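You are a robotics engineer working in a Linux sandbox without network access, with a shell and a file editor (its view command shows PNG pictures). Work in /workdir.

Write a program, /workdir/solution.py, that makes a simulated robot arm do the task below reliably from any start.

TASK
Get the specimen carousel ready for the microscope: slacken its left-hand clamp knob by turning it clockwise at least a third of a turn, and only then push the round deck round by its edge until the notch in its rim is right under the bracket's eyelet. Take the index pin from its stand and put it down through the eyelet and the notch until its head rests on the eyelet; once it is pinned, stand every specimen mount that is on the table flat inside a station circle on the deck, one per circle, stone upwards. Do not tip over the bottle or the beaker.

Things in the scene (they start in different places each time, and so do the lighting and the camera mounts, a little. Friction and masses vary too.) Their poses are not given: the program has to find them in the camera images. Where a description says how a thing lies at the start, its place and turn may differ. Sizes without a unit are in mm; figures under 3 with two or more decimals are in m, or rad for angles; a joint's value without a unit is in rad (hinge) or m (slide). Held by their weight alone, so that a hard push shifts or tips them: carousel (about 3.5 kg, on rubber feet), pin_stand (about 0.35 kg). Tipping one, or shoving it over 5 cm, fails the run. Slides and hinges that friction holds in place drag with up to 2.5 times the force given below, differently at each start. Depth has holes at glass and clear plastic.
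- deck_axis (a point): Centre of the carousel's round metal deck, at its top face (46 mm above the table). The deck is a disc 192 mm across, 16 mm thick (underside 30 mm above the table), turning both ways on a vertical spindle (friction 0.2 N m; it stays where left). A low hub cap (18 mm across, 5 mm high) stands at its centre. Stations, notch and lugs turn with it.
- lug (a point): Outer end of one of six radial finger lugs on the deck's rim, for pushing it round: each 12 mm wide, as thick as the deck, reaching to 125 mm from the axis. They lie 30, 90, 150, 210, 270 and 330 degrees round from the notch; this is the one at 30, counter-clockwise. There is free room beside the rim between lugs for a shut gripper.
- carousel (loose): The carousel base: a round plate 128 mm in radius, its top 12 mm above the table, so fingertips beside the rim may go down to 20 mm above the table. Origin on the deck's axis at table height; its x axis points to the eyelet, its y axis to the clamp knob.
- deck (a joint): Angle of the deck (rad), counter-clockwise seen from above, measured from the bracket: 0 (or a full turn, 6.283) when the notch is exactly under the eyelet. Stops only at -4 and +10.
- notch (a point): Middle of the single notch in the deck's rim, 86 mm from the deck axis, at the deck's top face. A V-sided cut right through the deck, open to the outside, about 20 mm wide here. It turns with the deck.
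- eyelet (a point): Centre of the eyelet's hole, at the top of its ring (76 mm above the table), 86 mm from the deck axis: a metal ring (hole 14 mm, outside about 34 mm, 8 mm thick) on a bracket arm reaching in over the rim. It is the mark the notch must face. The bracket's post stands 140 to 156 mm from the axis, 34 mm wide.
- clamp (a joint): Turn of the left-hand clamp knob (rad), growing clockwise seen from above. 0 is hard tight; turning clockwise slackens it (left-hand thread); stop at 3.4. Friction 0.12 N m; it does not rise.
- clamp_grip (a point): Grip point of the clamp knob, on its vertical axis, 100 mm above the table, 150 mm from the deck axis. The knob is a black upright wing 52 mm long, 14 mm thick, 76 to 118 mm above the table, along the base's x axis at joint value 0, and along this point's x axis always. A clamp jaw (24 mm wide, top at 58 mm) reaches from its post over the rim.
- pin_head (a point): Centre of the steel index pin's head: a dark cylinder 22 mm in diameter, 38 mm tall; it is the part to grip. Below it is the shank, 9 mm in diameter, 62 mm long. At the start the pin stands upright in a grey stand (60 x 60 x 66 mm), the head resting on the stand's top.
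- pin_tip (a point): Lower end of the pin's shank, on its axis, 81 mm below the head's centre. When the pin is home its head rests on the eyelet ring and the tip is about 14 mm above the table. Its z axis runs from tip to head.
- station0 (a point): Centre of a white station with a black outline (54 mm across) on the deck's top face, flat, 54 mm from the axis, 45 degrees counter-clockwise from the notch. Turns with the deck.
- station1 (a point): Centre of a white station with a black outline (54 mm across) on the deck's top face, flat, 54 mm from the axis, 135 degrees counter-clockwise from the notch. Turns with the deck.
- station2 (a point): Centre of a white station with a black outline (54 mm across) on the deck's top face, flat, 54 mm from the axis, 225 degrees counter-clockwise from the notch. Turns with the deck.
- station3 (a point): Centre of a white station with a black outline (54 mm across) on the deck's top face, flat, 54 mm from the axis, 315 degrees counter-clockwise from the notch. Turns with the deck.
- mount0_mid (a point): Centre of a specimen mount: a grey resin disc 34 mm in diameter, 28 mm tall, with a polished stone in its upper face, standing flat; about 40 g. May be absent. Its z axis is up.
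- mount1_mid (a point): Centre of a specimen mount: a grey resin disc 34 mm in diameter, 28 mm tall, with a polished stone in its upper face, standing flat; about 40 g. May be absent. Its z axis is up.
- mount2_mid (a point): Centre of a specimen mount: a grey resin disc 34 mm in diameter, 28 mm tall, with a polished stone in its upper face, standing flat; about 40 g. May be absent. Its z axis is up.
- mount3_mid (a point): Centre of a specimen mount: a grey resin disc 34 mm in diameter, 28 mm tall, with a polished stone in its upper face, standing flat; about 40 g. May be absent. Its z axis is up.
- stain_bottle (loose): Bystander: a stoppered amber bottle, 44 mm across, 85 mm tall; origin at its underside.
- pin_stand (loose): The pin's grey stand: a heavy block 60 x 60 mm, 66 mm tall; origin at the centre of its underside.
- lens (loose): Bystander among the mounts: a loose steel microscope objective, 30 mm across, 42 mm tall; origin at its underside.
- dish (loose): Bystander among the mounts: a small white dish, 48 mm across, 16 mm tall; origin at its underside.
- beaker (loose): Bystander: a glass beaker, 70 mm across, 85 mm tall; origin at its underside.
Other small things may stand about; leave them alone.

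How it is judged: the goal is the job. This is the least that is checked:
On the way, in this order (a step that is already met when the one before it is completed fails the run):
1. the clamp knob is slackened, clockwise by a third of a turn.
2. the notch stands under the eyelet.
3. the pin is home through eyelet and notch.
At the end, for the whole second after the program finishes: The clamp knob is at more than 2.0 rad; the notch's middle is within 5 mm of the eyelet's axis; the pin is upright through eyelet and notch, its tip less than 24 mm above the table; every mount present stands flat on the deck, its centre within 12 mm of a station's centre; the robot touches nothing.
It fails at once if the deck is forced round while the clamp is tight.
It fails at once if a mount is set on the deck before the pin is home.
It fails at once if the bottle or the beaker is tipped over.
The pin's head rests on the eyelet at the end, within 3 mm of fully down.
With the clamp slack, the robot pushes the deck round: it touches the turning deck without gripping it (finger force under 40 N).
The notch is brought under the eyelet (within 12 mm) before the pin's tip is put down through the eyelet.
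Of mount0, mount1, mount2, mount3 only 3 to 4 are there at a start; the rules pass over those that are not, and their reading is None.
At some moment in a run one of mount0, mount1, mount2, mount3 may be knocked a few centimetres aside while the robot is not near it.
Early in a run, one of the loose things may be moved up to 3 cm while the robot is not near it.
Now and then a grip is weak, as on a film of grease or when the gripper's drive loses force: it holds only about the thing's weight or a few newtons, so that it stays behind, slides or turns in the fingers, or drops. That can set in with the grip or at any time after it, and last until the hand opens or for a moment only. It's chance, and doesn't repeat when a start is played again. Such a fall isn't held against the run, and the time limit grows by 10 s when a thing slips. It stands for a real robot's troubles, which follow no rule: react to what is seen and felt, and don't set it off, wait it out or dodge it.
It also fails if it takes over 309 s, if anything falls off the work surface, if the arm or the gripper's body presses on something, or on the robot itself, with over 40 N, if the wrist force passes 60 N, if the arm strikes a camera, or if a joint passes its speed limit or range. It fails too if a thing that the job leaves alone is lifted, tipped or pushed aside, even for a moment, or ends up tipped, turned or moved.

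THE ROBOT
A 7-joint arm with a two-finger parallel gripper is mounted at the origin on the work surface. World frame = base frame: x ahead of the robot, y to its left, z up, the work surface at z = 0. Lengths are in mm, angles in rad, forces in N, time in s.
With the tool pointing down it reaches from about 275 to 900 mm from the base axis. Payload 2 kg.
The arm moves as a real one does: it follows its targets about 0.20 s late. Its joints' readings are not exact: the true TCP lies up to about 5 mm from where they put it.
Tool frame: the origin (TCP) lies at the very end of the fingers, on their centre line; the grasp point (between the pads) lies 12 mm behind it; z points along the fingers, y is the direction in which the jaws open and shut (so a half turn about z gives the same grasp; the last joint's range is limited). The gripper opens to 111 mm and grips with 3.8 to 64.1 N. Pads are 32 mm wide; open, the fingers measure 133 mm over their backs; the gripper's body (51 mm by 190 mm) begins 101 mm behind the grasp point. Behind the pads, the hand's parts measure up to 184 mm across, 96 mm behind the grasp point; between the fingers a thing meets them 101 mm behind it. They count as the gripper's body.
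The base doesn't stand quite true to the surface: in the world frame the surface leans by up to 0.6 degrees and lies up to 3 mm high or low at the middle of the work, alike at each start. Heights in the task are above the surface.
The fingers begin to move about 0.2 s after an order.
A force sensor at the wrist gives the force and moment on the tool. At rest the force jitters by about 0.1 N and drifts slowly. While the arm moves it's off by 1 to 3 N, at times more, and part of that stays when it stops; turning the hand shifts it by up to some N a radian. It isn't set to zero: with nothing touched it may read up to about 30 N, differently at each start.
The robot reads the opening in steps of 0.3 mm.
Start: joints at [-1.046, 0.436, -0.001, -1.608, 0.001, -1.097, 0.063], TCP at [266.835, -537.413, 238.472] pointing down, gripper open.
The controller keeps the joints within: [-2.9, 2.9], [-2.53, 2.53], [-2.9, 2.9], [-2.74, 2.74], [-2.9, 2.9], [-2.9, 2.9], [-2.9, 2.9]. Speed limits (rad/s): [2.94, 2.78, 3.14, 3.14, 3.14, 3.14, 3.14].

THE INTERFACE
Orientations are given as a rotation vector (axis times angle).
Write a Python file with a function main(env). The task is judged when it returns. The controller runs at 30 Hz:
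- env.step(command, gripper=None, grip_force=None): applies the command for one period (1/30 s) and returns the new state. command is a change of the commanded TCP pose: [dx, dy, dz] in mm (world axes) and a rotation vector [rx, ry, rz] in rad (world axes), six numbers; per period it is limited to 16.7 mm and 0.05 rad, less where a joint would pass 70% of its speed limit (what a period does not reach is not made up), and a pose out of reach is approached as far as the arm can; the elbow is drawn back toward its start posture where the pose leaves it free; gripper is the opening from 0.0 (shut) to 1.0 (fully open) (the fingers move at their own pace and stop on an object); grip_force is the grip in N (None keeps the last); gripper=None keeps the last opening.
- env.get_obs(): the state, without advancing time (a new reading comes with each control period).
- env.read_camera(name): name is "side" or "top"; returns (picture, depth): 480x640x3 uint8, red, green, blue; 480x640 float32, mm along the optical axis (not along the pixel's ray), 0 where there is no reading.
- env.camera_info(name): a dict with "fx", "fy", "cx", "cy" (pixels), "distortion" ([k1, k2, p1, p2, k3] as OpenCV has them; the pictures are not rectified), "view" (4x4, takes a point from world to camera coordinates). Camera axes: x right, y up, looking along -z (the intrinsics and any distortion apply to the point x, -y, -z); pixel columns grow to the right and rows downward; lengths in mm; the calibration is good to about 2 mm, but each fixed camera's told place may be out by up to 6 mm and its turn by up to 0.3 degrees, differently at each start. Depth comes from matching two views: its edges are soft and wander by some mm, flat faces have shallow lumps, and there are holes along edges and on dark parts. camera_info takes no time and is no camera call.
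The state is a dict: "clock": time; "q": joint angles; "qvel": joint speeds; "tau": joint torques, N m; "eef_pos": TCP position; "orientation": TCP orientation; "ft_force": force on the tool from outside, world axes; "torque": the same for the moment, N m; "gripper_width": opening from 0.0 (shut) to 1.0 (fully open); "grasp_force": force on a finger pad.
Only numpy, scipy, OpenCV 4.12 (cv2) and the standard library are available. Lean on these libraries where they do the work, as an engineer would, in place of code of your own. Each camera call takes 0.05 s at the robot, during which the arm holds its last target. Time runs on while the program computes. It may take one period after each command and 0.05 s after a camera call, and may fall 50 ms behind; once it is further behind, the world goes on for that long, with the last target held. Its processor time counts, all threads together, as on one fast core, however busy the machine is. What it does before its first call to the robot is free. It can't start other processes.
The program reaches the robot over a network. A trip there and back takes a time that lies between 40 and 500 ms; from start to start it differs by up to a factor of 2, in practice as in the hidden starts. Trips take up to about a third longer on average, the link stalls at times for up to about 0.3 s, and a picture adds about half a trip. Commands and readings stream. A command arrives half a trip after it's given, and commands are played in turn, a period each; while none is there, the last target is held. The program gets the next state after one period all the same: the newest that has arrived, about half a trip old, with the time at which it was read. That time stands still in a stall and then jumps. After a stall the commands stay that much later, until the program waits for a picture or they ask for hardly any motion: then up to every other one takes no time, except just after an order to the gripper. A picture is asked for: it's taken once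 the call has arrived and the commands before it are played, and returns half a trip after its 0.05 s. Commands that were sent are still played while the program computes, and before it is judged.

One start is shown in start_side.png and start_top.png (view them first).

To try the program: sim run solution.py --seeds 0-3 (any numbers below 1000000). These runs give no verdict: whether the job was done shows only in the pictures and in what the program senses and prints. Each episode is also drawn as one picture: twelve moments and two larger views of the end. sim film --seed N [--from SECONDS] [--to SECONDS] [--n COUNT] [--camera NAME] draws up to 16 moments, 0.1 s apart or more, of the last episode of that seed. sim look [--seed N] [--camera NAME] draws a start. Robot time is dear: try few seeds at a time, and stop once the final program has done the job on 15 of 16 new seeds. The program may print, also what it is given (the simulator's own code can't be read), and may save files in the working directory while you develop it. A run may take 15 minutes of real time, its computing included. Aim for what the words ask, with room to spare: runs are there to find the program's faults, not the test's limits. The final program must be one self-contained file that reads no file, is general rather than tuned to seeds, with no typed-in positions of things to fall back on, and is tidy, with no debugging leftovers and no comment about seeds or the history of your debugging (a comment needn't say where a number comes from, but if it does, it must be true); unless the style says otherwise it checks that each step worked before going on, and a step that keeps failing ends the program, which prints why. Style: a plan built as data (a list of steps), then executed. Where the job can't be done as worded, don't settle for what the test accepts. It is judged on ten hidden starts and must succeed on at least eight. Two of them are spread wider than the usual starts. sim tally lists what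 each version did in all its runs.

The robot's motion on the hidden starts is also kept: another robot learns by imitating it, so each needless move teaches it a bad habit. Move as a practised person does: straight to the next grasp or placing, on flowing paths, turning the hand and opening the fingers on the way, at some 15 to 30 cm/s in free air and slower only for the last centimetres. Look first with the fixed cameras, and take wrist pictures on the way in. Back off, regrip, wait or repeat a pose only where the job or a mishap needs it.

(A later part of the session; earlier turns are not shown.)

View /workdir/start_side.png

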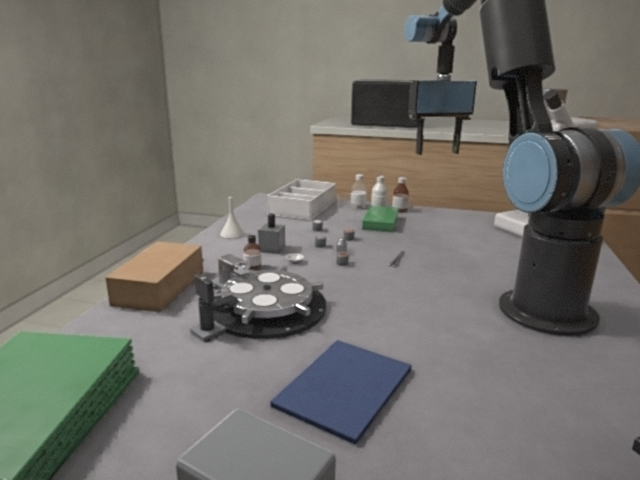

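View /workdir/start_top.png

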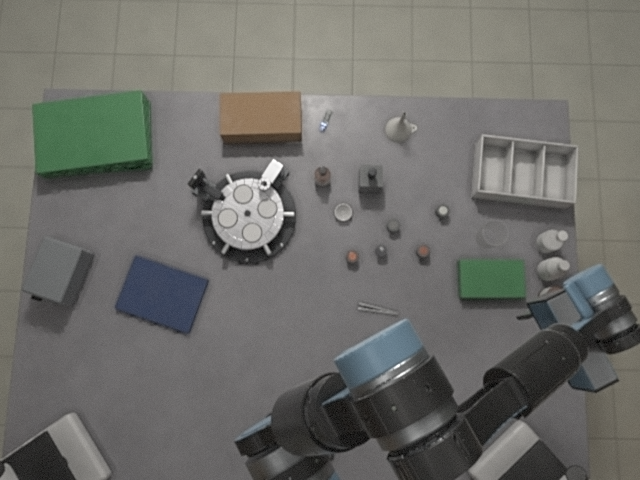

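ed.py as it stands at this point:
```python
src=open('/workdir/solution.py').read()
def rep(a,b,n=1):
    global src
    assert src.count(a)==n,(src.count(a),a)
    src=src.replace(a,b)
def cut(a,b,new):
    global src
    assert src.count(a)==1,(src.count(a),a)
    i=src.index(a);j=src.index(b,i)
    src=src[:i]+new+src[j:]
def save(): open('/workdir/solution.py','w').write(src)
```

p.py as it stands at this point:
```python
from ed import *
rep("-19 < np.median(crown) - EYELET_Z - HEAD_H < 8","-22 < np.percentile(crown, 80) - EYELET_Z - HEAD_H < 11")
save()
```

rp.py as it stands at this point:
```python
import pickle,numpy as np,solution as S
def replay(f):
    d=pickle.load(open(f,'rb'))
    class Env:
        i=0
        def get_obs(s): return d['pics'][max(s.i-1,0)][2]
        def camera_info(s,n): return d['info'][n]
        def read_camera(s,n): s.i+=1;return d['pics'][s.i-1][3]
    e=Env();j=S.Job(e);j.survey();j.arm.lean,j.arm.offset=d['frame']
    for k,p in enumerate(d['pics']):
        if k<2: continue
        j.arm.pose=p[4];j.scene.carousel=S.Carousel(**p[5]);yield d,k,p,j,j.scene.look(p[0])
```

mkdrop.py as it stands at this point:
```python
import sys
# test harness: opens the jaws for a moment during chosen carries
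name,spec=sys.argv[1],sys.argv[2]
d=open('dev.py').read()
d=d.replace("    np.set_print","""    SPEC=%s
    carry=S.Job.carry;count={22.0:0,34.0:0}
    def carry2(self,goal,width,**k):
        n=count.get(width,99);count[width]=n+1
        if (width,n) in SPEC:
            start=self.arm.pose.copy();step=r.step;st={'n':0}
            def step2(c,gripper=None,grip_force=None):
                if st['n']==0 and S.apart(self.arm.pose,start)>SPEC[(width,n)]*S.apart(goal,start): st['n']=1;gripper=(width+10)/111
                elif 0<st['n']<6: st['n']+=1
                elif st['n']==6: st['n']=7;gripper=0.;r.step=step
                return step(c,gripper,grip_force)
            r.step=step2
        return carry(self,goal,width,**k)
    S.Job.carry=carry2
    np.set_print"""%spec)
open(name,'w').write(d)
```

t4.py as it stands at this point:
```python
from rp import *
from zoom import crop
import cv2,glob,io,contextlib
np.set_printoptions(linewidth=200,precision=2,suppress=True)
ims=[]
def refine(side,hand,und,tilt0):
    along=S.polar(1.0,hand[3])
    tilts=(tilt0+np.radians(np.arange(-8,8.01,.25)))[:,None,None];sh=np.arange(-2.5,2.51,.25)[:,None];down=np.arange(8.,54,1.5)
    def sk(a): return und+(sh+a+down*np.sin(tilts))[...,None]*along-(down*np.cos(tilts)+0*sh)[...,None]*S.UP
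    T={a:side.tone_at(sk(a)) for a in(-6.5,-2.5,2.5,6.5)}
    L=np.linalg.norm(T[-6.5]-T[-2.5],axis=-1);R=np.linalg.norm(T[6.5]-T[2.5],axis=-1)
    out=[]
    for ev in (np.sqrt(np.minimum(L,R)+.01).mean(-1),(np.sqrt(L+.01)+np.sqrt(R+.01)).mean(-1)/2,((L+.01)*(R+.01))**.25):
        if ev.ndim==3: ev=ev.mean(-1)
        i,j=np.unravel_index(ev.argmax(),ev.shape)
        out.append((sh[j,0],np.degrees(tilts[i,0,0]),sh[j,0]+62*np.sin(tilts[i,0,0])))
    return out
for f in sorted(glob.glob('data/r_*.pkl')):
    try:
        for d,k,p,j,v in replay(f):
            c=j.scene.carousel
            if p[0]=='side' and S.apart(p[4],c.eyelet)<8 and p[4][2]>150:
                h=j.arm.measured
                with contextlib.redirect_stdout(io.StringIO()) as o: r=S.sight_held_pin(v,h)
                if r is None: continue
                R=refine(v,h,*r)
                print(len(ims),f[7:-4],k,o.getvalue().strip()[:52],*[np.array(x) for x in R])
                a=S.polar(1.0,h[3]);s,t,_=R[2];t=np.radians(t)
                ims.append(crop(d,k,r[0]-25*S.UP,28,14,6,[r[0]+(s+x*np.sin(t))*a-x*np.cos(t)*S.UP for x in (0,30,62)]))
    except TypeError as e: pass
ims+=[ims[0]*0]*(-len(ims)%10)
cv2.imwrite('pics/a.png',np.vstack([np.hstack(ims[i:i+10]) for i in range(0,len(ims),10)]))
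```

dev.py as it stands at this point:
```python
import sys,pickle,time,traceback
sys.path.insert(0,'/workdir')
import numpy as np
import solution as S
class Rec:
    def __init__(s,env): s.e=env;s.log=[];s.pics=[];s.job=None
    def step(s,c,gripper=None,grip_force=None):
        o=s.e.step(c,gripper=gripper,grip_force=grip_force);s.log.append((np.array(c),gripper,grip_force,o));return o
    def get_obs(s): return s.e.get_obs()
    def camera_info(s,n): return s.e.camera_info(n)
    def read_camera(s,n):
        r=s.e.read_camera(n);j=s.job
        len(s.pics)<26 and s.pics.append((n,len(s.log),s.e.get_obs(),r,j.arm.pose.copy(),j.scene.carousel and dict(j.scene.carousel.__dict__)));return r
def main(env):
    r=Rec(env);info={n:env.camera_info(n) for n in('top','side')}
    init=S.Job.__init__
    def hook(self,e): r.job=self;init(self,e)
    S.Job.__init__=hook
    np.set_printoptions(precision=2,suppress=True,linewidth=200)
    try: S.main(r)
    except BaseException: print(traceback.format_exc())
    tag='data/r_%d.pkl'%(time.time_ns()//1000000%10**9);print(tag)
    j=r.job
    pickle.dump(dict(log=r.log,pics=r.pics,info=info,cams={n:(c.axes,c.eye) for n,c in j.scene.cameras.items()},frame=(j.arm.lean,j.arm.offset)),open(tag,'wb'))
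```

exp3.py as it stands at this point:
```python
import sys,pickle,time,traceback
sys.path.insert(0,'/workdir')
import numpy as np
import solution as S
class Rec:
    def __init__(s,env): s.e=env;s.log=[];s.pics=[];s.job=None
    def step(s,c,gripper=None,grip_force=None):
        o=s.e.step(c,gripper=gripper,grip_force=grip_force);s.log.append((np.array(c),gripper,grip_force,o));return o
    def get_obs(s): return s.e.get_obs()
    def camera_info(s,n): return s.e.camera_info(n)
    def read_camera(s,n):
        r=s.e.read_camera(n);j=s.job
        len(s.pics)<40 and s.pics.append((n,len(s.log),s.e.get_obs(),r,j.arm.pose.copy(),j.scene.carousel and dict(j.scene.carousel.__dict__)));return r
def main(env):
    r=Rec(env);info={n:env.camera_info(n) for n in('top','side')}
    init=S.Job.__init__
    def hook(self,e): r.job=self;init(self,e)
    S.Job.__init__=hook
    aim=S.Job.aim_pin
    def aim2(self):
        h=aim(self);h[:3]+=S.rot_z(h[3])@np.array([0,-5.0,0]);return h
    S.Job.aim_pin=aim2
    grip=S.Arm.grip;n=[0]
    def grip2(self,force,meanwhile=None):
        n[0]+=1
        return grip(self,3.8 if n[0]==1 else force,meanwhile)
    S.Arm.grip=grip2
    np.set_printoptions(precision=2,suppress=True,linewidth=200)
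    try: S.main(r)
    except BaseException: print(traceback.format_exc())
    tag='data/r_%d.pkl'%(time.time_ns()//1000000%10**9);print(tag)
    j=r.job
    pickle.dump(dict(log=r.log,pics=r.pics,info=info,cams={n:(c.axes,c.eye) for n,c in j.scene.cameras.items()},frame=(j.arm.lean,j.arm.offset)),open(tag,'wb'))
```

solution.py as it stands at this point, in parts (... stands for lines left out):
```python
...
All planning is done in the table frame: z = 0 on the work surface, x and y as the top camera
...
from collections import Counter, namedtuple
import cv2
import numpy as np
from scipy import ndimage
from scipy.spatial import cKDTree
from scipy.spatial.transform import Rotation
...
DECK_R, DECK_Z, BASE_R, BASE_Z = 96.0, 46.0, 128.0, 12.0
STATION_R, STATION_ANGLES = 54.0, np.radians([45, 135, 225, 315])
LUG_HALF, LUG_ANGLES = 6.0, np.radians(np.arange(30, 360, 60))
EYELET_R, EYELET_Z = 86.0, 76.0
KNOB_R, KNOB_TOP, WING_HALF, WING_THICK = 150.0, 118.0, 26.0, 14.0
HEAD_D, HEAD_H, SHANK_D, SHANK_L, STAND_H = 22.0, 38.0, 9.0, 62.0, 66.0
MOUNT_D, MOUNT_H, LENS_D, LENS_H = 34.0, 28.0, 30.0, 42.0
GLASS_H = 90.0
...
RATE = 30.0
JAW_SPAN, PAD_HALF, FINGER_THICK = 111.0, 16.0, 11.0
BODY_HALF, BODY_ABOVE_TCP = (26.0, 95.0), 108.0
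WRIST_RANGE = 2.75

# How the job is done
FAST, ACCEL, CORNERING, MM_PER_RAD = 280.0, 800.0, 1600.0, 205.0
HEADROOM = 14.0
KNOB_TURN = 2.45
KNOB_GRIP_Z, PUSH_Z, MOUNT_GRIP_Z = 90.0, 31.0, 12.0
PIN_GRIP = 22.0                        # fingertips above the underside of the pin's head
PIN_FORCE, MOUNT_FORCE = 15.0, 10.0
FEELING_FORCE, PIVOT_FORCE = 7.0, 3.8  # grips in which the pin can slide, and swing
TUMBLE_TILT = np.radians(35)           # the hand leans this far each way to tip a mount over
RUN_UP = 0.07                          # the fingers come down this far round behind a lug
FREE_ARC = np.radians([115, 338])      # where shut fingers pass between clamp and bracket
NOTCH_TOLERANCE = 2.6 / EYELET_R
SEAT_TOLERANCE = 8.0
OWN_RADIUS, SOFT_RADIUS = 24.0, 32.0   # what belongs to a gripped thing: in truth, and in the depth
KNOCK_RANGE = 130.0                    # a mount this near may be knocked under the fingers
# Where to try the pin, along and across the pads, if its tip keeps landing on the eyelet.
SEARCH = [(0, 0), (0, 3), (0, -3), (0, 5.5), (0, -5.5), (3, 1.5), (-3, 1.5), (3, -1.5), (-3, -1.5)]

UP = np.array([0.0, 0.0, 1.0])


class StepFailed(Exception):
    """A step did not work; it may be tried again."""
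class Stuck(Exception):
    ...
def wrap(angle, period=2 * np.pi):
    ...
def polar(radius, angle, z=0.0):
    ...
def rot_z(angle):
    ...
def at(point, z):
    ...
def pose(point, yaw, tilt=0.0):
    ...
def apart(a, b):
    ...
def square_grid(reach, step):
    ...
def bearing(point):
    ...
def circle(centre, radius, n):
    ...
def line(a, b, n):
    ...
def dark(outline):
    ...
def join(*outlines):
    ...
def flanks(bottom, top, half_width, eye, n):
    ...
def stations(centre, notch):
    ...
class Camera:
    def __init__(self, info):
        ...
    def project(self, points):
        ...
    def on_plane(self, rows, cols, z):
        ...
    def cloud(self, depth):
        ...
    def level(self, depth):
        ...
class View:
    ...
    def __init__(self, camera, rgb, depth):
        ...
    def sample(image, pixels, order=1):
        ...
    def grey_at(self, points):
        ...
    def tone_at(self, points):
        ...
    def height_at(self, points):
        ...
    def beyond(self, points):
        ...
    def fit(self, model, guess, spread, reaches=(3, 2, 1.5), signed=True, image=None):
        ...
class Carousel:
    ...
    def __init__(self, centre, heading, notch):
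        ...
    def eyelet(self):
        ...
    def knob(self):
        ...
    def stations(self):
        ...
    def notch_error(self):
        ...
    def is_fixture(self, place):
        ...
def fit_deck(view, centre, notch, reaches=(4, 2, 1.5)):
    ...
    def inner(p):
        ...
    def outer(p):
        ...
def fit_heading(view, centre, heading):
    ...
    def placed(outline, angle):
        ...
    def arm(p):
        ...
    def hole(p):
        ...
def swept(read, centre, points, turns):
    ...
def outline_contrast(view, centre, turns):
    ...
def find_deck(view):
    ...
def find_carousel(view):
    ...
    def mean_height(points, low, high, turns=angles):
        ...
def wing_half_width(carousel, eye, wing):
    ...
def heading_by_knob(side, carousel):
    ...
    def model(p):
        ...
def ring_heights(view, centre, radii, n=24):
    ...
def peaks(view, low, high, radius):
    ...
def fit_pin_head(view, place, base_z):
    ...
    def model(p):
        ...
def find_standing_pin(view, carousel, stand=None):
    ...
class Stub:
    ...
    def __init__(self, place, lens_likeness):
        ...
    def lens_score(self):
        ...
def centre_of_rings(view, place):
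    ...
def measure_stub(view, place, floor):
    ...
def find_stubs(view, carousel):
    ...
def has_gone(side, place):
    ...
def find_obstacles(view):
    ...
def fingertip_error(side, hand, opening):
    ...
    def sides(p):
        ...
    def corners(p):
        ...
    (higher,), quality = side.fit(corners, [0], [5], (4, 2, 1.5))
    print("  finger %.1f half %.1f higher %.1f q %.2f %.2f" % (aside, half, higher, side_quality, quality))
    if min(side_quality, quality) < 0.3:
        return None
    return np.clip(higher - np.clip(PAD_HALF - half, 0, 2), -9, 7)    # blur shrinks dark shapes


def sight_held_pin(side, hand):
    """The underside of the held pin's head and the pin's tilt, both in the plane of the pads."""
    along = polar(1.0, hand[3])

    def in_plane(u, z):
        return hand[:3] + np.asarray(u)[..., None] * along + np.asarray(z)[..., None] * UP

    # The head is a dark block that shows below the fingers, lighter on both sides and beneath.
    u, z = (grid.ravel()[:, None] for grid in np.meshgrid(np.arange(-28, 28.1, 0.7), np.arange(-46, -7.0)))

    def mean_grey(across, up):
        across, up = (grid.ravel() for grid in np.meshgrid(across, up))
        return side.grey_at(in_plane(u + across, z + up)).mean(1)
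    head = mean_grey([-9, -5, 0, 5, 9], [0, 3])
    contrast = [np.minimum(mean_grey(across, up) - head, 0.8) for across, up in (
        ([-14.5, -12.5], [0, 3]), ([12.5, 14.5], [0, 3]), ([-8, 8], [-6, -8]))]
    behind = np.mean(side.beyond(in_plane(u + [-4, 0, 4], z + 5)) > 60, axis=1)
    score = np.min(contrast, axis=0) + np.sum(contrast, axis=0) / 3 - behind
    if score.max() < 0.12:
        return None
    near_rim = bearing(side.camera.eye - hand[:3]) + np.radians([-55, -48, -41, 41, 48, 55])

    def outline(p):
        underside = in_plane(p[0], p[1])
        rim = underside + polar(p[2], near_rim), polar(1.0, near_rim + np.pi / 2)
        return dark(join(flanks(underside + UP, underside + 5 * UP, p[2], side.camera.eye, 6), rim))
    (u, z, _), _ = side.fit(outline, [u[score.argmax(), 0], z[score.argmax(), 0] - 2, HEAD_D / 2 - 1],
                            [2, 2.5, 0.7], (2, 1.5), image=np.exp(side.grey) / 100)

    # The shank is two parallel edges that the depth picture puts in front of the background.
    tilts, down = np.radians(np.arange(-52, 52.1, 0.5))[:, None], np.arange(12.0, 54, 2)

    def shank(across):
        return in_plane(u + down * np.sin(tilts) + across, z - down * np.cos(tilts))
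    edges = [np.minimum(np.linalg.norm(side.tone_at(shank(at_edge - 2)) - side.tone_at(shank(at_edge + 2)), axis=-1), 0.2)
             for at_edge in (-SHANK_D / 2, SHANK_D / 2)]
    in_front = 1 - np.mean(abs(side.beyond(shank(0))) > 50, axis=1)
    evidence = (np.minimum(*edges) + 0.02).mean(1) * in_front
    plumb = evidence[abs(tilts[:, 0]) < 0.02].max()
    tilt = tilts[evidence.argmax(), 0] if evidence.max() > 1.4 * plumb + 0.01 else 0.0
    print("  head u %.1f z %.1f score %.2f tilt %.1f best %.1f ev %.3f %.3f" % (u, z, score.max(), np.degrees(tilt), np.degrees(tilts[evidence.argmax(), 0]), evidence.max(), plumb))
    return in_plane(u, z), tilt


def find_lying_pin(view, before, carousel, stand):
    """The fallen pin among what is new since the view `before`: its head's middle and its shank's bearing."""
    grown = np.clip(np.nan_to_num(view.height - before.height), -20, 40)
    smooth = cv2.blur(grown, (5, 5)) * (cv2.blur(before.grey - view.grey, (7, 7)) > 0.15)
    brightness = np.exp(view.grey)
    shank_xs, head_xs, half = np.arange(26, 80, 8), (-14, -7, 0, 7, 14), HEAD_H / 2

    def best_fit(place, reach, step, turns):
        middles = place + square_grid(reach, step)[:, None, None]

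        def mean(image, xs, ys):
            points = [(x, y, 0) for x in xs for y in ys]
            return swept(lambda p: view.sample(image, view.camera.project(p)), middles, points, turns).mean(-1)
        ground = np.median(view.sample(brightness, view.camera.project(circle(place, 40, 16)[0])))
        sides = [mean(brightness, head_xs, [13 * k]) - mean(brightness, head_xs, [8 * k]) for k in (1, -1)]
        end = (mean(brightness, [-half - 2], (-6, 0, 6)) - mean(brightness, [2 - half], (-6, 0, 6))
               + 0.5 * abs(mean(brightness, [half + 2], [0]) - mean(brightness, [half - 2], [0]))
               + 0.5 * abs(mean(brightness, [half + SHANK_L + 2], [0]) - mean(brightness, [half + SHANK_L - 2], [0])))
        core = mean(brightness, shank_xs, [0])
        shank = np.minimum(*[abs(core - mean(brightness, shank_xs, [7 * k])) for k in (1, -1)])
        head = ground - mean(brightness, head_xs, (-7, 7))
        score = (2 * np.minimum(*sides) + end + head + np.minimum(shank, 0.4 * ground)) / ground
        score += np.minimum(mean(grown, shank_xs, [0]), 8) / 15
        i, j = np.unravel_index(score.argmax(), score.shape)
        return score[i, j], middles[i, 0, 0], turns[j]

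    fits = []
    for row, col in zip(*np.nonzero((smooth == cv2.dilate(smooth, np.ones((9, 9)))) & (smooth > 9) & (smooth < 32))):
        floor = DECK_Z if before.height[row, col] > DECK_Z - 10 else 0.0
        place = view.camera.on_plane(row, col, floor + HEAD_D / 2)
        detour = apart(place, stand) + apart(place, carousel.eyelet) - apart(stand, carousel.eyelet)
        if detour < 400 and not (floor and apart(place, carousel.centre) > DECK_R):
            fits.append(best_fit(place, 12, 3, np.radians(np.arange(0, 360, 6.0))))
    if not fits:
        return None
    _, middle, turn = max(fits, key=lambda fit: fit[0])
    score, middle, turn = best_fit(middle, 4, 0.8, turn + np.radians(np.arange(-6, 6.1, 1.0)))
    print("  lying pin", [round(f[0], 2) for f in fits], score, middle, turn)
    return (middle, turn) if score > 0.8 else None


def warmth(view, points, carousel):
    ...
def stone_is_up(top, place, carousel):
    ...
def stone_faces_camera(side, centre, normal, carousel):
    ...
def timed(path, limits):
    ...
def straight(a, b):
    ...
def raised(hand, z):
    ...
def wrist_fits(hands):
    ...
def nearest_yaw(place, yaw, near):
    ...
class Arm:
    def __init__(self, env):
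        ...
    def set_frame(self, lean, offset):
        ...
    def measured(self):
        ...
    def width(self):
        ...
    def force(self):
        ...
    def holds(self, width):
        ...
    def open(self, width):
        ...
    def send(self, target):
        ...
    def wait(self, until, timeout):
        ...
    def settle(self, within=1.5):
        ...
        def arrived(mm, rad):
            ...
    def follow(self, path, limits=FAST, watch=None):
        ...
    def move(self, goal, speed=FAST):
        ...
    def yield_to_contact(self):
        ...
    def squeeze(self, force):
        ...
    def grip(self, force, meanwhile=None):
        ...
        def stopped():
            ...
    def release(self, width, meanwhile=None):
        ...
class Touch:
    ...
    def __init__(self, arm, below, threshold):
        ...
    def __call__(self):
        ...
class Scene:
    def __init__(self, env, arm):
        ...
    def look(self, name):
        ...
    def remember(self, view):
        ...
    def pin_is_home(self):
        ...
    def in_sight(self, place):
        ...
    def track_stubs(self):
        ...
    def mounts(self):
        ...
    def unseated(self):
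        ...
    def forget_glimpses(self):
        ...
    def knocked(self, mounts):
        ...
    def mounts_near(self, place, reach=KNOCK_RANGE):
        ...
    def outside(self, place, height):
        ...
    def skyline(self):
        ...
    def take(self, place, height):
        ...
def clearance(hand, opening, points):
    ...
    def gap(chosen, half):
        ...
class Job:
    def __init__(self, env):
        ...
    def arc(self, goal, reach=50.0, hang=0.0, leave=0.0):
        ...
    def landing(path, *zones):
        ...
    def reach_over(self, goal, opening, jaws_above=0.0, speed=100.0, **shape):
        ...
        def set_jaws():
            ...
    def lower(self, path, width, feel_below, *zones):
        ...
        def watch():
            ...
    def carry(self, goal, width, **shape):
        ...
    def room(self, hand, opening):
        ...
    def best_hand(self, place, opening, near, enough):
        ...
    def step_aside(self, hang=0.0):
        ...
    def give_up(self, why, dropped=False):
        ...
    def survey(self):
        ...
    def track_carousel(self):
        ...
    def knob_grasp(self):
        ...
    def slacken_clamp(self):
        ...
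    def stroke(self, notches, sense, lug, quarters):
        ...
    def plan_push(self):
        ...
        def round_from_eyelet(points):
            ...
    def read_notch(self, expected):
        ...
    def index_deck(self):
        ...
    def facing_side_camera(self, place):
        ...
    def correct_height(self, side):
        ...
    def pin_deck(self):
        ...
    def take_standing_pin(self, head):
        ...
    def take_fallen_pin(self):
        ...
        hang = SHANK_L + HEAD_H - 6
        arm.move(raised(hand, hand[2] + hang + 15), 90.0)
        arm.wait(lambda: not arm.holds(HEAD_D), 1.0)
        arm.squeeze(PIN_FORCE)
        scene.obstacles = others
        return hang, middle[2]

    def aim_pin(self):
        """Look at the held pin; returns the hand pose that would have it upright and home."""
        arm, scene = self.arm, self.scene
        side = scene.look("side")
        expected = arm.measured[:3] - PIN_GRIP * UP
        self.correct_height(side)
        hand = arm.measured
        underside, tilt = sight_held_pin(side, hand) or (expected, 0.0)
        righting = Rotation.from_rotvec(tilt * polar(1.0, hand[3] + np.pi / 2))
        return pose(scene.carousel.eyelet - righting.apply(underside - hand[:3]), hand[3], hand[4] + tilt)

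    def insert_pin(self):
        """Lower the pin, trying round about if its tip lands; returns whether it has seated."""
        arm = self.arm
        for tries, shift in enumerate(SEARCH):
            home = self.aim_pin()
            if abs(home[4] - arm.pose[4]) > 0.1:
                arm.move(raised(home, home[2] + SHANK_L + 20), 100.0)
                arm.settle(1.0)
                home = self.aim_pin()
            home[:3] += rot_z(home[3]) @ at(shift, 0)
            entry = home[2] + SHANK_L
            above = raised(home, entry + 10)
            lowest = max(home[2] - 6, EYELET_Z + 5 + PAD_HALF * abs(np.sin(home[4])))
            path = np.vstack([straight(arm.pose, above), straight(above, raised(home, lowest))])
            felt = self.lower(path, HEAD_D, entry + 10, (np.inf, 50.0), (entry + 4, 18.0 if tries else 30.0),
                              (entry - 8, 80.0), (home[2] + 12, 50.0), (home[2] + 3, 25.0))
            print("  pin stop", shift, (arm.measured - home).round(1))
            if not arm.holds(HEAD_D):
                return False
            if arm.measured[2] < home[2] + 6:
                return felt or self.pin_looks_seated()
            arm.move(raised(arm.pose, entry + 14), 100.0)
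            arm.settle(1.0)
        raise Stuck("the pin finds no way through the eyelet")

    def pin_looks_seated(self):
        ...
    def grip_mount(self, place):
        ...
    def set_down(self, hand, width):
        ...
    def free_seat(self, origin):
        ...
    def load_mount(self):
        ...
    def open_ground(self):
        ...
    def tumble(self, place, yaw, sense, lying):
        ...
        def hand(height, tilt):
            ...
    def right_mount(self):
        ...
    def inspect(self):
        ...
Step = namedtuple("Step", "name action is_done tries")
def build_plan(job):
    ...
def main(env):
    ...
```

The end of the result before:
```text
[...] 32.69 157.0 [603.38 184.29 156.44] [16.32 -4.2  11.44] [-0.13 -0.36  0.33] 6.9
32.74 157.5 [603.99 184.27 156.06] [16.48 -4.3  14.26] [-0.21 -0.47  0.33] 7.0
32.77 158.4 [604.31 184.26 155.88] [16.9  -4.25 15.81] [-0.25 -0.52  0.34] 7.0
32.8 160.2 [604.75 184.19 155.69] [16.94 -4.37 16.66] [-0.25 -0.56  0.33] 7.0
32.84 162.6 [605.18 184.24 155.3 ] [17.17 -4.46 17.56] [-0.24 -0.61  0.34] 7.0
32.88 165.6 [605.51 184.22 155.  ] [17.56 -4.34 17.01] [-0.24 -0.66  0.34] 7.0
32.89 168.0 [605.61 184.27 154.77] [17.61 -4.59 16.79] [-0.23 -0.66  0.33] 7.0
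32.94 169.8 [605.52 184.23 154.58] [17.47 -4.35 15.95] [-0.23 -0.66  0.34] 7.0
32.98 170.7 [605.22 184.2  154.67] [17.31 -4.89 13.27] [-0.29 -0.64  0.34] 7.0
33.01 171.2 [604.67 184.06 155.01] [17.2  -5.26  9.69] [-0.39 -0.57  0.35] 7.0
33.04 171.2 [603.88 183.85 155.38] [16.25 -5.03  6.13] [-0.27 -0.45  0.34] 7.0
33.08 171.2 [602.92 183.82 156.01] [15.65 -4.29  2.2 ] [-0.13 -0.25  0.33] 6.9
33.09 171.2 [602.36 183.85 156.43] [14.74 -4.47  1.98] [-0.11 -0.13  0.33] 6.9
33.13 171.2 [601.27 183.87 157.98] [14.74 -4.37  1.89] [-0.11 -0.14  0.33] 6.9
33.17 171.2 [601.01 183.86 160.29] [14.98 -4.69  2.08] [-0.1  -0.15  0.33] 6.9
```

```bash
cd /workdir && cat > p.py <<'E'
from ed import *
rep('''def sight_held_pin(side, hand):
    """The underside of the held pin's head and the pin's tilt, both in the plane of the pads."""
''','''def sight_held_pin(side, hand, nudged=True):
    """The underside of the held pin's head and the pin's tilt, both in the plane of the pads.

    Unless the pin has been nudged in the fingers, a slight tilt is mostly noise and is discounted.
    """
''')
cut('''    tilts, down = np.radians(np.arange(-52, 52.1, 0.5))''','def find_lying_pin','''    down = np.arange(9.0, 54, 2)

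    def shank(tilt, across):
        return in_plane(u + across + down * np.sin(tilt), z - down * np.cos(tilt) + 0 * across)

    def edges(tilt, shift):
        tones = [side.tone_at(shank(tilt, shift + edge + step))
                 for edge in (-SHANK_D / 2, SHANK_D / 2) for step in (-2, 2)]
        return np.linalg.norm(tones[0] - tones[1], axis=-1), np.linalg.norm(tones[2] - tones[3], axis=-1)
    tilts = np.radians(np.arange(-52, 52.1, 0.5))
    in_front = 1 - np.mean(abs(side.beyond(shank(tilts[:, None], 0))) > 50, axis=1)
    evidence = (np.minimum(np.minimum(*edges(tilts[:, None], 0)), 0.2) + 0.02).mean(1) * in_front
    rough = tilts[evidence.argmax()] if evidence.max() > 1.4 * evidence[abs(tilts) < 0.02].max() + 0.01 else 0.0

    tilts, shifts = rough + np.radians(np.arange(-8, 8.1, 0.5)), np.arange(-2.5, 2.6, 0.5)
    left, right = edges(tilts[:, None, None], shifts[:, None])
    evidence = (2 * np.sqrt(np.minimum(left, right) + 0.01) + np.sqrt(np.maximum(left, right) + 0.01) / 2).mean(-1)
    i, j = np.unravel_index((evidence - 0.004 * shifts ** 2).argmax(), evidence.shape)
    trust = 1.0 if nudged or rough else 0.5
    print("  head u %.1f z %.1f score %.2f rough %.1f tilt %.1f shift %.1f tip %.1f" % (u, z, score.max(), np.degrees(rough), np.degrees(tilts[i]), shifts[j], shifts[j] + 62 * np.sin(tilts[i])))
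    return in_plane(u + trust * shifts[j], z), trust * tilts[i]


''')
rep("def aim_pin(self):","def aim_pin(self, nudged):")
rep("sight_held_pin(side, hand) or","sight_held_pin(side, hand, nudged) or")
rep('''            home = self.aim_pin()
            if abs(home[4] - arm.pose[4]) > 0.1:''','''            home = self.aim_pin(nudged=tries > 0)
            if abs(home[4] - arm.pose[4]) > 0.15:''')
rep("                home = self.aim_pin()\n","                home = self.aim_pin(nudged=True)\n")
rep('''            felt = self.lower(path, HEAD_D, entry + 10, (np.inf, 50.0), (entry + 4, 18.0 if tries else 30.0),
                              (entry - 8, 80.0), (home[2] + 12, 50.0), (home[2] + 3, 25.0))
''','''            creep, depth = (8.0, 5) if tries else (22.0, 11)
            felt = self.lower(path, HEAD_D, entry + 10, (np.inf, 50.0), (entry + 2.5, creep),
                              (entry - depth, 80.0), (home[2] + 12, 50.0), (home[2] + 3, 25.0))
''')
cut("SEARCH = [","\nUP =","SEARCH = [(0, 0), (0, 2.3), (0, -2.3), (0, 5), (0, -5), (2.6, 1), (-2.6, 1), (2.6, -2), (-2.6, -2)]\n")
rep("PIN_GRIP = 22.0 ","PIN_GRIP = 24.0 ")
save()
E
python p.py
cat > t4.py <<'E'
from rp import *
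import glob,time
for f in sorted(glob.glob('data/r_*.pkl')):
    try:
        for d,k,p,j,v in replay(f):
            c=j.scene.carousel
            if p[0]=='side' and S.apart(p[4],c.eyelet)<8 and p[4][2]>150:
                print(f[7:-4],k,end='');t=time.time();S.sight_held_pin(v,j.arm.measured)
    except TypeError as e: pass
print(time.time()-t)
E
python t4.py
```

```text
216364680 6  head u 4.2 z -15.7 score 1.03 rough 0.0 tilt -1.5 shift 0.0 tip -1.6
216369253 5  head u -1.5 z -16.3 score 1.31 rough 0.0 tilt 1.0 shift 0.0 tip 1.1
216371465 6  head u -1.5 z -21.6 score 1.60 rough 0.0 tilt -4.0 shift 1.5 tip -2.8
216596100 5  head u -1.6 z -17.8 score 1.45 rough 0.0 tilt -0.5 shift 0.0 tip -0.5
216936705 5  head u -2.8 z -18.2 score 1.12 rough 0.0 tilt -1.5 shift 0.5 tip -1.1
217650214 8  head u -27.9 z -22.7 score 0.85 rough -39.0 tilt -38.5 shift 0.0 tip -38.6
217729378 5  head u -2.6 z -18.5 score 1.06 rough 0.0 tilt -3.0 shift 2.0 tip -1.2
218288431 5  head u -2.5 z -19.2 score 0.97 rough 0.0 tilt 0.5 shift 0.0 tip 0.5
218594583 5  head u -1.6 z -14.3 score 0.70 rough 0.0 tilt 2.0 shift 2.5 tip 4.7
218618961 5  head u -1.5 z -15.5 score 0.99 rough 0.0 tilt 2.0 shift 0.5 tip 2.7
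218636035 6  head u -2.9 z -18.2 score 1.60 rough 0.0 tilt 0.0 shift 0.5 tip 0.5
218645192 6  head u -0.8 z -15.7 score 1.11 rough 0.0 tilt -1.0 shift 0.5 tip -0.6
218730179 6  head u 0.2 z -19.8 score 1.60 rough 0.0 tilt 0.0 shift 0.0 tip 0.0
218750153 7  head u 2.6 z -17.4 score 1.51 rough 0.0 tilt -0.5 shift 0.5 tip -0.0
219167740 5  head u 3.7 z -17.1 score 1.60 rough 0.0 tilt -0.5 shift 0.0 tip -0.5
219170978 6  head u 2.2 z -16.5 score 1.53 rough 0.0 tilt 0.0 shift 0.0 tip 0.0
219194194 6  head u -1.7 z -17.0 score 1.60 rough 0.0 tilt 0.0 shift -0.5 tip -0.5
219324095 5  head u -2.6 z -16.0 score 1.60 rough 0.0 tilt 0.0 shift 0.5 tip 0.5
219548918 6  head u 0.7 z -19.6 score 1.49 rough 0.0 tilt 1.5 shift 0.0 tip 1.6
219548918 7  head u -0.2 z -13.3 score 1.60 rough 0.0 tilt -4.5 shift 1.5 tip -3.4
219548918 8  head u -0.8 z -12.2 score 1.57 rough -5.5 tilt -5.5 shift 0.0 tip -5.9
219548918 9  head u -0.6 z -13.0 score 1.60 rough 0.0 tilt 2.0 shift 0.5 tip 2.7
219548918 10  head u -2.5 z -8.3 score 1.36 rough 0.0 tilt 0.5 shift 1.5 tip 2.0
219548918 11  head u -0.9 z -6.9 score 1.25 rough 0.0 tilt -3.0 shift -0.5 tip -3.7
219548918 12  head u -3.7 z -10.0 score 1.24 rough 0.0 tilt -7.0 shift 1.5 tip -6.1
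219548918 13  head u -3.9 z -10.0 score 0.82 rough -10.0 tilt -11.0 shift 1.0 tip -10.8
219548918 14  head u -4.6 z -6.5 score 1.35 rough 0.0 tilt 0.0 shift 2.5 tip 2.5
0.5193507671356201
```

```bash
cd /workdir && cat > p.py <<'E'
from ed import *
rep("a slight tilt is mostly noise and is discounted.","a slight tilt is taken for noise.")
cut('''    def edges(tilt, shift):''','def find_lying_pin','''    def weaker_edge(tilt, shift):
        tones = [[side.tone_at(shank(tilt, shift + edge + step)) for step in (-2, 2)]
                 for edge in (-SHANK_D / 2, SHANK_D / 2)]
        return np.min([np.linalg.norm(a - b, axis=-1) for a, b in tones], axis=0)
    tilts = np.radians(np.arange(-52, 52.1, 0.5))
    in_front = 1 - np.mean(abs(side.beyond(shank(tilts[:, None], 0))) > 50, axis=1)
    evidence = (np.minimum(weaker_edge(tilts[:, None], 0), 0.2) + 0.02).mean(1) * in_front
    tilted = evidence.max() > 1.4 * evidence[abs(tilts) < 0.02].max() + 0.01
    print("  head u %.1f z %.1f score %.2f" % (u, z, score.max()), tilted)
    if not (tilted or nudged):
        return in_plane(u, z), 0.0
    tilts = tilted * tilts[evidence.argmax()] + np.radians(np.arange(-8, 8.1, 0.5))
    shifts = np.arange(-2.5, 2.6, 0.5)
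    evidence = np.sqrt(weaker_edge(tilts[:, None, None], shifts[:, None]) + 0.01).mean(-1) - 0.002 * shifts ** 2
    i, j = np.unravel_index(evidence.argmax(), evidence.shape)
    print("  head tilt %.1f shift %.1f tip %.1f" % (np.degrees(tilts[i]), shifts[j], shifts[j] + 62 * np.sin(tilts[i])))
    return in_plane(u + shifts[j], z), tilts[i]


''')
save()
E
python p.py; python t4.py | grep tilt | awk '{printf "%s ",$NF}'
python - <<'E'
d=open('dev.py').read()
d=d.replace("    np.set_print","""    aim=S.Job.aim_pin
    def aim2(self,nudged):
        h=aim(self,nudged);h[:3]+=S.rot_z(h[3])@np.array([0,4.0,0]);return h
    S.Job.aim_pin=aim2
    def stop(self): raise S.Stuck('test over')
    S.Job.load_mount=stop
    np.set_print""")
open('exp3.py','w').write(d)
open('exp4.py','w').write(d.replace("[0,4.0,0]","[0,0,0]"))
E
(sim run exp3.py --seeds 18-19 > o1.txt 2>&1 &  sim run exp4.py --seeds 20 > o2.txt 2>&1 & wait); cat o1.txt o2.txt | cut -c1-220
```

```text
-2.2 1.1 -2.8 -0.5 -1.8 -38.7 -0.7 0.5 -0.6 2.1 0.5 0.5 0.0 0.5 -0.5 0.0 -0.5 0.5 1.6 -3.4 -5.9 3.2 2.0 -3.7 -5.5 -10.8 2.5 seed 18: ran (32.54 s, 0.32 s of it while the program computed)
  peaks (forces smoothed over 0.04 s; joint_speed as a share of its limit): {'wrist_N': 21.01, 'joint_speed': 0.4}
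  printed:
      0.5 s  survey the table: done
      calib [ 1.76 -1.37] 0.05 2.428138118482168
      9.7 s  slacken the clamp: done
      push 64.74548220935093 (1, np.float64(3.6651914291880923), np.int64(-5))
      notch top -0.5 0.6517857142857143 [0.1  0.15 0.  ]
     13.5 s  push the notch under the eyelet: done
      finger 1.0 half 14.4 higher -3.2 q 1.00 1.00
      head u -3.2 z -18.2 score 1.39 False
      lower True 67.5 7.0
      pin stop (0, 0) [ 0.6 -0.2 61.5  0.   0. ]
      head u -4.2 z -16.0 score 1.23 False
      head tilt -1.0 shift -0.5 tip -1.6
      lower True 68.5 7.0
      pin stop (0, 2.3) [ 0.2  0.6 62.5  0.   0. ]
      head u -4.0 z -16.1 score 1.07 False
      head tilt 0.5 shift -0.5 tip 0.0
      lower True 67.9 7.0
      pin stop (0, -2.3) [ 0.8  0.3 61.9  0.   0. ]
      head u -4.4 z -16.0 score 1.15 False
      head tilt -5.0 shift 2.0 tip -3.4
      lower True 68.6 7.0
      pin stop (0, 5) [ 0.7 -0.1 62.6 -0.   0. ]
      head u -3.6 z -16.3 score 1.01 False
      head tilt 2.5 shift 0.5 tip 3.2
      lower True 6.0 7.0
      pin stop (0, -5) [ 0.2  0.  -0.   0.   0. ]
     31.1 s  pin the deck: done
     31.1 s  load a mount: test over
    Stopped: could not load a mount: test over.
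    data/r_219809496.pkl
seed 19: ran (30.79 s, 0.16 s of it while the program computed)
  peaks (forces smoothed over 0.04 s; joint_speed as a share of its limit): {'wrist_N': 18.81, 'joint_speed': 0.52}
  printed:
      0.6 s  survey the table: done
      calib [-1.53 -4.82] 0.05 2.4244123225902348
      9.6 s  slacken the clamp: done
      push -133.434241016109 (-1, np.float64(2.6179938779914944), np.int64(-3))
      notch top 0.39 0.7142857142857143 [ 0.17 -0.11  0.  ]
     15.3 s  push the notch under the eyelet: done
      finger 1.5 half 14.5 higher -4.4 q 1.00 1.00
      head u -2.4 z -17.8 score 1.60 False
      lower True 68.0 7.0
      pin stop (0, 0) [ 0.5 -0.1 62.  -0.   0. ]
      head u -2.6 z -18.2 score 1.57 False
      head tilt 2.5 shift -0.5 tip 2.2
      lower True 68.3 7.0
      pin stop (0, 2.3) [ 0.6 -0.3 62.3  0.   0. ]
      head u -3.4 z -17.7 score 1.45 False
      head tilt 0.0 shift -0.5 tip -0.5
      lower True 6.4 7.0
      pin stop (0, -2.3) [-0.1 -0.4  0.4 -0.   0. ]
     29.3 s  pin the deck: done
     29.3 s  load a mount: test over
    Stopped: could not load a mount: test over.
    data/r_219807362.pkl
seed 18 drawn, picture: /workdir/pics/film_45_18.png
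seed 19 drawn, picture: /workdir/pics/film_45_19.png
2 run
seed 20: ran (28.42 s, 0.34 s of it while the program computed)
  peaks (forces smoothed over 0.04 s; joint_speed as a share of its limit): {'wrist_N': 15.67, 'joint_speed': 0.49}
  printed:
      0.5 s  survey the table: done
      calib [1.08 6.39] 0.07 2.4142707625416753
      9.3 s  slacken the clamp: done
      push -157.68992709171434 (-1, np.float64(2.6179938779914944), np.int64(-3))
      notch top 0.66 0.7232142857142857 [-0.11  0.09  0.  ]
     14.7 s  push the notch under the eyelet: done
      finger 1.6 half 14.1 higher -0.4 q 1.00 1.00
      head u 1.7 z -22.1 score 1.56 False
      lower True 67.9 7.2
      pin stop (0, 0) [ 0.8  0.1 61.9  0.   0. ]
      head u 0.9 z -20.4 score 1.60 False
      head tilt -4.0 shift 1.0 tip -3.3
      lower True 6.2 7.0
      pin stop (0, 2.3) [ 1.1 -0.1  0.2  0.   0. ]
     27.0 s  pin the deck: done
     27.0 s  load a mount: test over
    Stopped: could not load a mount: test over.
    data/r_219803564.pkl
seed 20 drawn, picture: /workdir/pics/film_43_20.png
1 run
```

```bash
cd /workdir && python mkdrop.py drop1.py '{(34.0,0):.3}' && (sim run drop1.py --seeds 6 > o1.txt 2>&1 &  sim run drop1.py --seeds 7 > o2.txt 2>&1 & wait); cat o1.txt o2.txt | cut -c1-200
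```

```text
seed 6: ran (61.38 s, 0.67 s of it while the program computed)
  peaks (forces smoothed over 0.04 s; joint_speed as a share of its limit): {'wrist_N': 28.77, 'joint_speed': 0.39}
  printed:
      0.5 s  survey the table: done
      calib [ 4.33 -0.84] 0.07 2.423737595409989
      9.6 s  slacken the clamp: done
      push 60.22682649790132 (1, np.float64(3.6651914291880923), np.int64(-5))
      notch top -0.23 0.6160714285714286 [ 0.2  -0.03  0.  ]
     13.5 s  push the notch under the eyelet: done
      finger 0.7 half 14.0 higher -3.4 q 1.00 1.00
      head u -2.6 z -20.5 score 1.05 False
      lower True 5.0 7.0
      pin stop (0, 0) [ 0.4  0.  -1.   0.   0. ]
     23.5 s  pin the deck: done
      stubs [(602, -3, 0, -2.7), (533, -42, 0, -2.3), (510, -201, 0, 3.2), (477, -193, 0, -6.7), (444, -144, 0, -5.8)]
     29.9 s  load a mount: it slipped out of the fingers
      stubs [(533, -42, 0, -2.3), (511, -201, 0, 3.0), (477, -193, 0, -6.5), (444, -144, 0, -5.5), (553, 86, 46, -2.9)]
      lower True 4.5 10.0
     35.5 s  load a mount: done
      stubs [(534, -42, 0, -2.2), (511, -201, 0, 3.1), (477, -193, 0, -6.4), (444, -144, 0, -5.6), (508, 128, 46, -5.0)]
      lower True 5.7 10.0
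     41.9 s  load a mount: done
      stubs [(511, -201, 0, 3.0), (477, -193, 0, -6.6), (444, -144, 0, -5.6), (507, 127, 46, -3.4), (558, 223, 46, -5.0)]
      lower True 6.0 10.0
     49.6 s  load a mount: done
      stubs [(511, -201, 0, 3.0), (477, -193, 0, -6.5), (507, 127, 46, -2.7), (558, 222, 46, -3.6), (485, 201, 46, -5.0)]
      lower True 5.9 10.0
     57.8 s  load a mount: done
      seats [np.float64(1.2), np.float64(2.3), np.float64(0.8), np.float64(1.9)]
     59.9 s  withdraw and inspect: done
    The carousel is ready, with 4 mounts.
    data/r_219895627.pkl
seed 6 drawn, picture: /workdir/pics/film_47_6.png
1 run
seed 7: ran (63.35 s, 1.13 s of it while the program computed)
  peaks (forces smoothed over 0.04 s; joint_speed as a share of its limit): {'wrist_N': 29.91, 'joint_speed': 0.49}
  printed:
      0.3 s  survey the table: done
      calib [0.43 1.6 ] 0.06 2.424628147859067
      8.9 s  slacken the clamp: done
      push -131.11772048024446 (-1, np.float64(2.6179938779914944), np.int64(-3))
      notch top 0.79 0.7053571428571429 [-0.09 -0.17  0.  ]
     14.6 s  push the notch under the eyelet: done
      finger 1.2 half 14.0 higher -4.5 q 1.00 1.00
      head u 0.4 z -17.4 score 1.60 False
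      lower True 6.4 7.0
      pin stop (0, 0) [0.2 0.  0.4 0.  0. ]
     23.8 s  pin the deck: done
      stubs [(527, -30, 0, 3.6), (454, -23, 0, -5.9), (431, -243, 0, -5.9), (422, -409, 0, -2.6), (398, -179, 0, -2.9)]
     30.1 s  load a mount: it slipped out of the fingers
      stubs [(525, -28, 0, 3.6), (431, -243, 0, -5.9), (398, -179, 0, -2.9), (373, -434, 0, -2.1), (502, 75, 46, -6.5)]
      lower True 4.0 10.0
     35.9 s  load a mount: done
      stubs [(524, -28, 0, 3.6), (431, -243, 0, -5.8), (398, -179, 0, -2.8), (373, -434, 0, -2.3), (480, 135, 46, -5.0)]
      lower True 5.5 10.0
     42.8 s  load a mount: done
      stubs [(525, -28, 0, 3.7), (431, -243, 0, -5.7), (373, -434, 0, -2.5), (479, 135, 46, -5.3), (564, 202, 46, -5.0)]
      lower True 5.1 10.0
     50.8 s  load a mount: done
      stubs [(525, -28, 0, 3.8), (373, -434, 0, -2.5), (480, 135, 46, -5.1), (565, 202, 46, -4.1), (488, 211, 46, -5.0)]
      lower True 4.2 10.0
     59.6 s  load a mount: done
      seats [np.float64(1.1), np.float64(0.7), np.float64(1.5), np.float64(0.3)]
     61.8 s  withdraw and inspect: done
    The carousel is ready, with 4 mounts.
    data/r_219894614.pkl
seed 7 drawn, picture: /workdir/pics/film_46_7.png
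1 run
```

```bash
cd /workdir && python - <<'E'
d=open('dev.py').read().replace("len(s.pics)<26","s.job.scene.pinned and len(s.pics)<24 or len(s.pics)<2")
d=d.replace("s.job.scene.pinned and len(s.pics)<24 or len(s.pics)<2 and","(s.job.scene.pinned and len(s.pics)<24 or len(s.pics)<2) and")
d=d.replace("    np.set_print","""    load=S.Job.load_mount;tum=S.Job.tumble;n=[0,0]
    def load2(self):
        n[0]+=1
        if n[0]==1:
            self.scene.dropped=True
            m=min(self.scene.unseated,key=lambda m:S.apart(m.place,self.scene.carousel.centre));m.fallen=True
            return
        print([(s.place.round(),s.fallen) for s in self.scene.stubs])
        raise S.Stuck('test over')
    def tum2(self,place,*a,**k):
        n[1]+=1
        return place if n[1]==2 else tum(self,place,*a,**k)
    S.Job.load_mount=load2;S.Job.tumble=tum2
    np.set_print""")
open('exp5.py','w').write(d)
E
(sim run exp5.py --seeds 21 > o1.txt 2>&1 &  sim run exp5.py --seeds 22 > o2.txt 2>&1 & wait); cat o1.txt o2.txt | cut -c1-300
```

```text
seed 21: ran (81.42 s, 0.61 s of it while the program computed)
  peaks (forces smoothed over 0.04 s; joint_speed as a share of its limit): {'wrist_N': 30.35, 'joint_speed': 0.47}
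  printed:
      0.5 s  survey the table: done
      calib [ 1.47 -1.62] 0.03 2.4210910444647626
      9.3 s  slacken the clamp: done
      push 148.02470658840969 (1, np.float64(5.759586531581287), np.int64(-6))
      notch top -0.16 0.42857142857142855 [0.39 0.03 0.  ]
     14.6 s  push the notch under the eyelet: done
     21.6 s  pin the deck: it slipped out of the fingers
      finger 0.7 half 13.9 higher -2.7 q 1.00 1.00
      head u -2.0 z -19.2 score 1.60 False
      lower True 6.0 7.0
      pin stop (0, 0) [ 0.2 -0.5  0.   0.   0. ]
     30.8 s  pin the deck: done
     30.8 s  load a mount: done
      lower True 4.1 10.0
      lower False 0.7 10.0
     54.9 s  stand a fallen mount up: done
      lower True 4.3 10.0
      face -0.015249729 -0.020833015
      lower False 0.6 10.0
     79.9 s  stand a fallen mount up: done
    [(array([ 650., -309.,    0.]), False), (array([ 563., -105.,    0.]), False), (array([ 499., -398.,    0.]), False), (array([ 409., -280.,    0.]), False), (array([ 402., -125.,    0.]), False)]
     79.9 s  load a mount: test over
    Stopped: could not load a mount: test over.
    data/r_220037689.pkl
seed 21 drawn, picture: /workdir/pics/film_49_21.png
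1 run
seed 22: ran (50.79 s, 0.42 s of it while the program computed)
  peaks (forces smoothed over 0.04 s; joint_speed as a share of its limit): {'wrist_N': 26.65, 'joint_speed': 0.52}
  printed:
      0.4 s  survey the table: done
      calib [3.39 2.95] 0.07 2.4205797022603153
      9.9 s  slacken the clamp: done
      push -169.71584419569874 (-1, np.float64(2.6179938779914944), np.int64(-3))
      notch top 0.47 0.6875 [-0.05  0.07  0.  ]
     15.4 s  push the notch under the eyelet: done
      finger 1.1 half 14.7 higher -2.5 q 1.00 1.00
      head u 0.4 z -19.9 score 0.95 False
      lower True 5.9 7.0
      pin stop (0, 0) [ 0.3 -0.3 -0.1  0.   0. ]
     24.6 s  pin the deck: done
     24.6 s  load a mount: done
      lower True 4.5 10.0
      lower False 0.8 10.0
     49.4 s  stand a fallen mount up: done
    [(array([ 550., -255.,    0.]), False), (array([ 498., -199.,    0.]), False), (array([ 431., -338.,    0.]), False), (array([ 412., -180.,    0.]), False), (array([ 384., -262.,    0.]), False)]
     49.4 s  load a mount: test over
    Stopped: could not load a mount: test over.
    data/r_219984210.pkl
seed 22 drawn, picture: /workdir/pics/film_48_22.png
1 run
```

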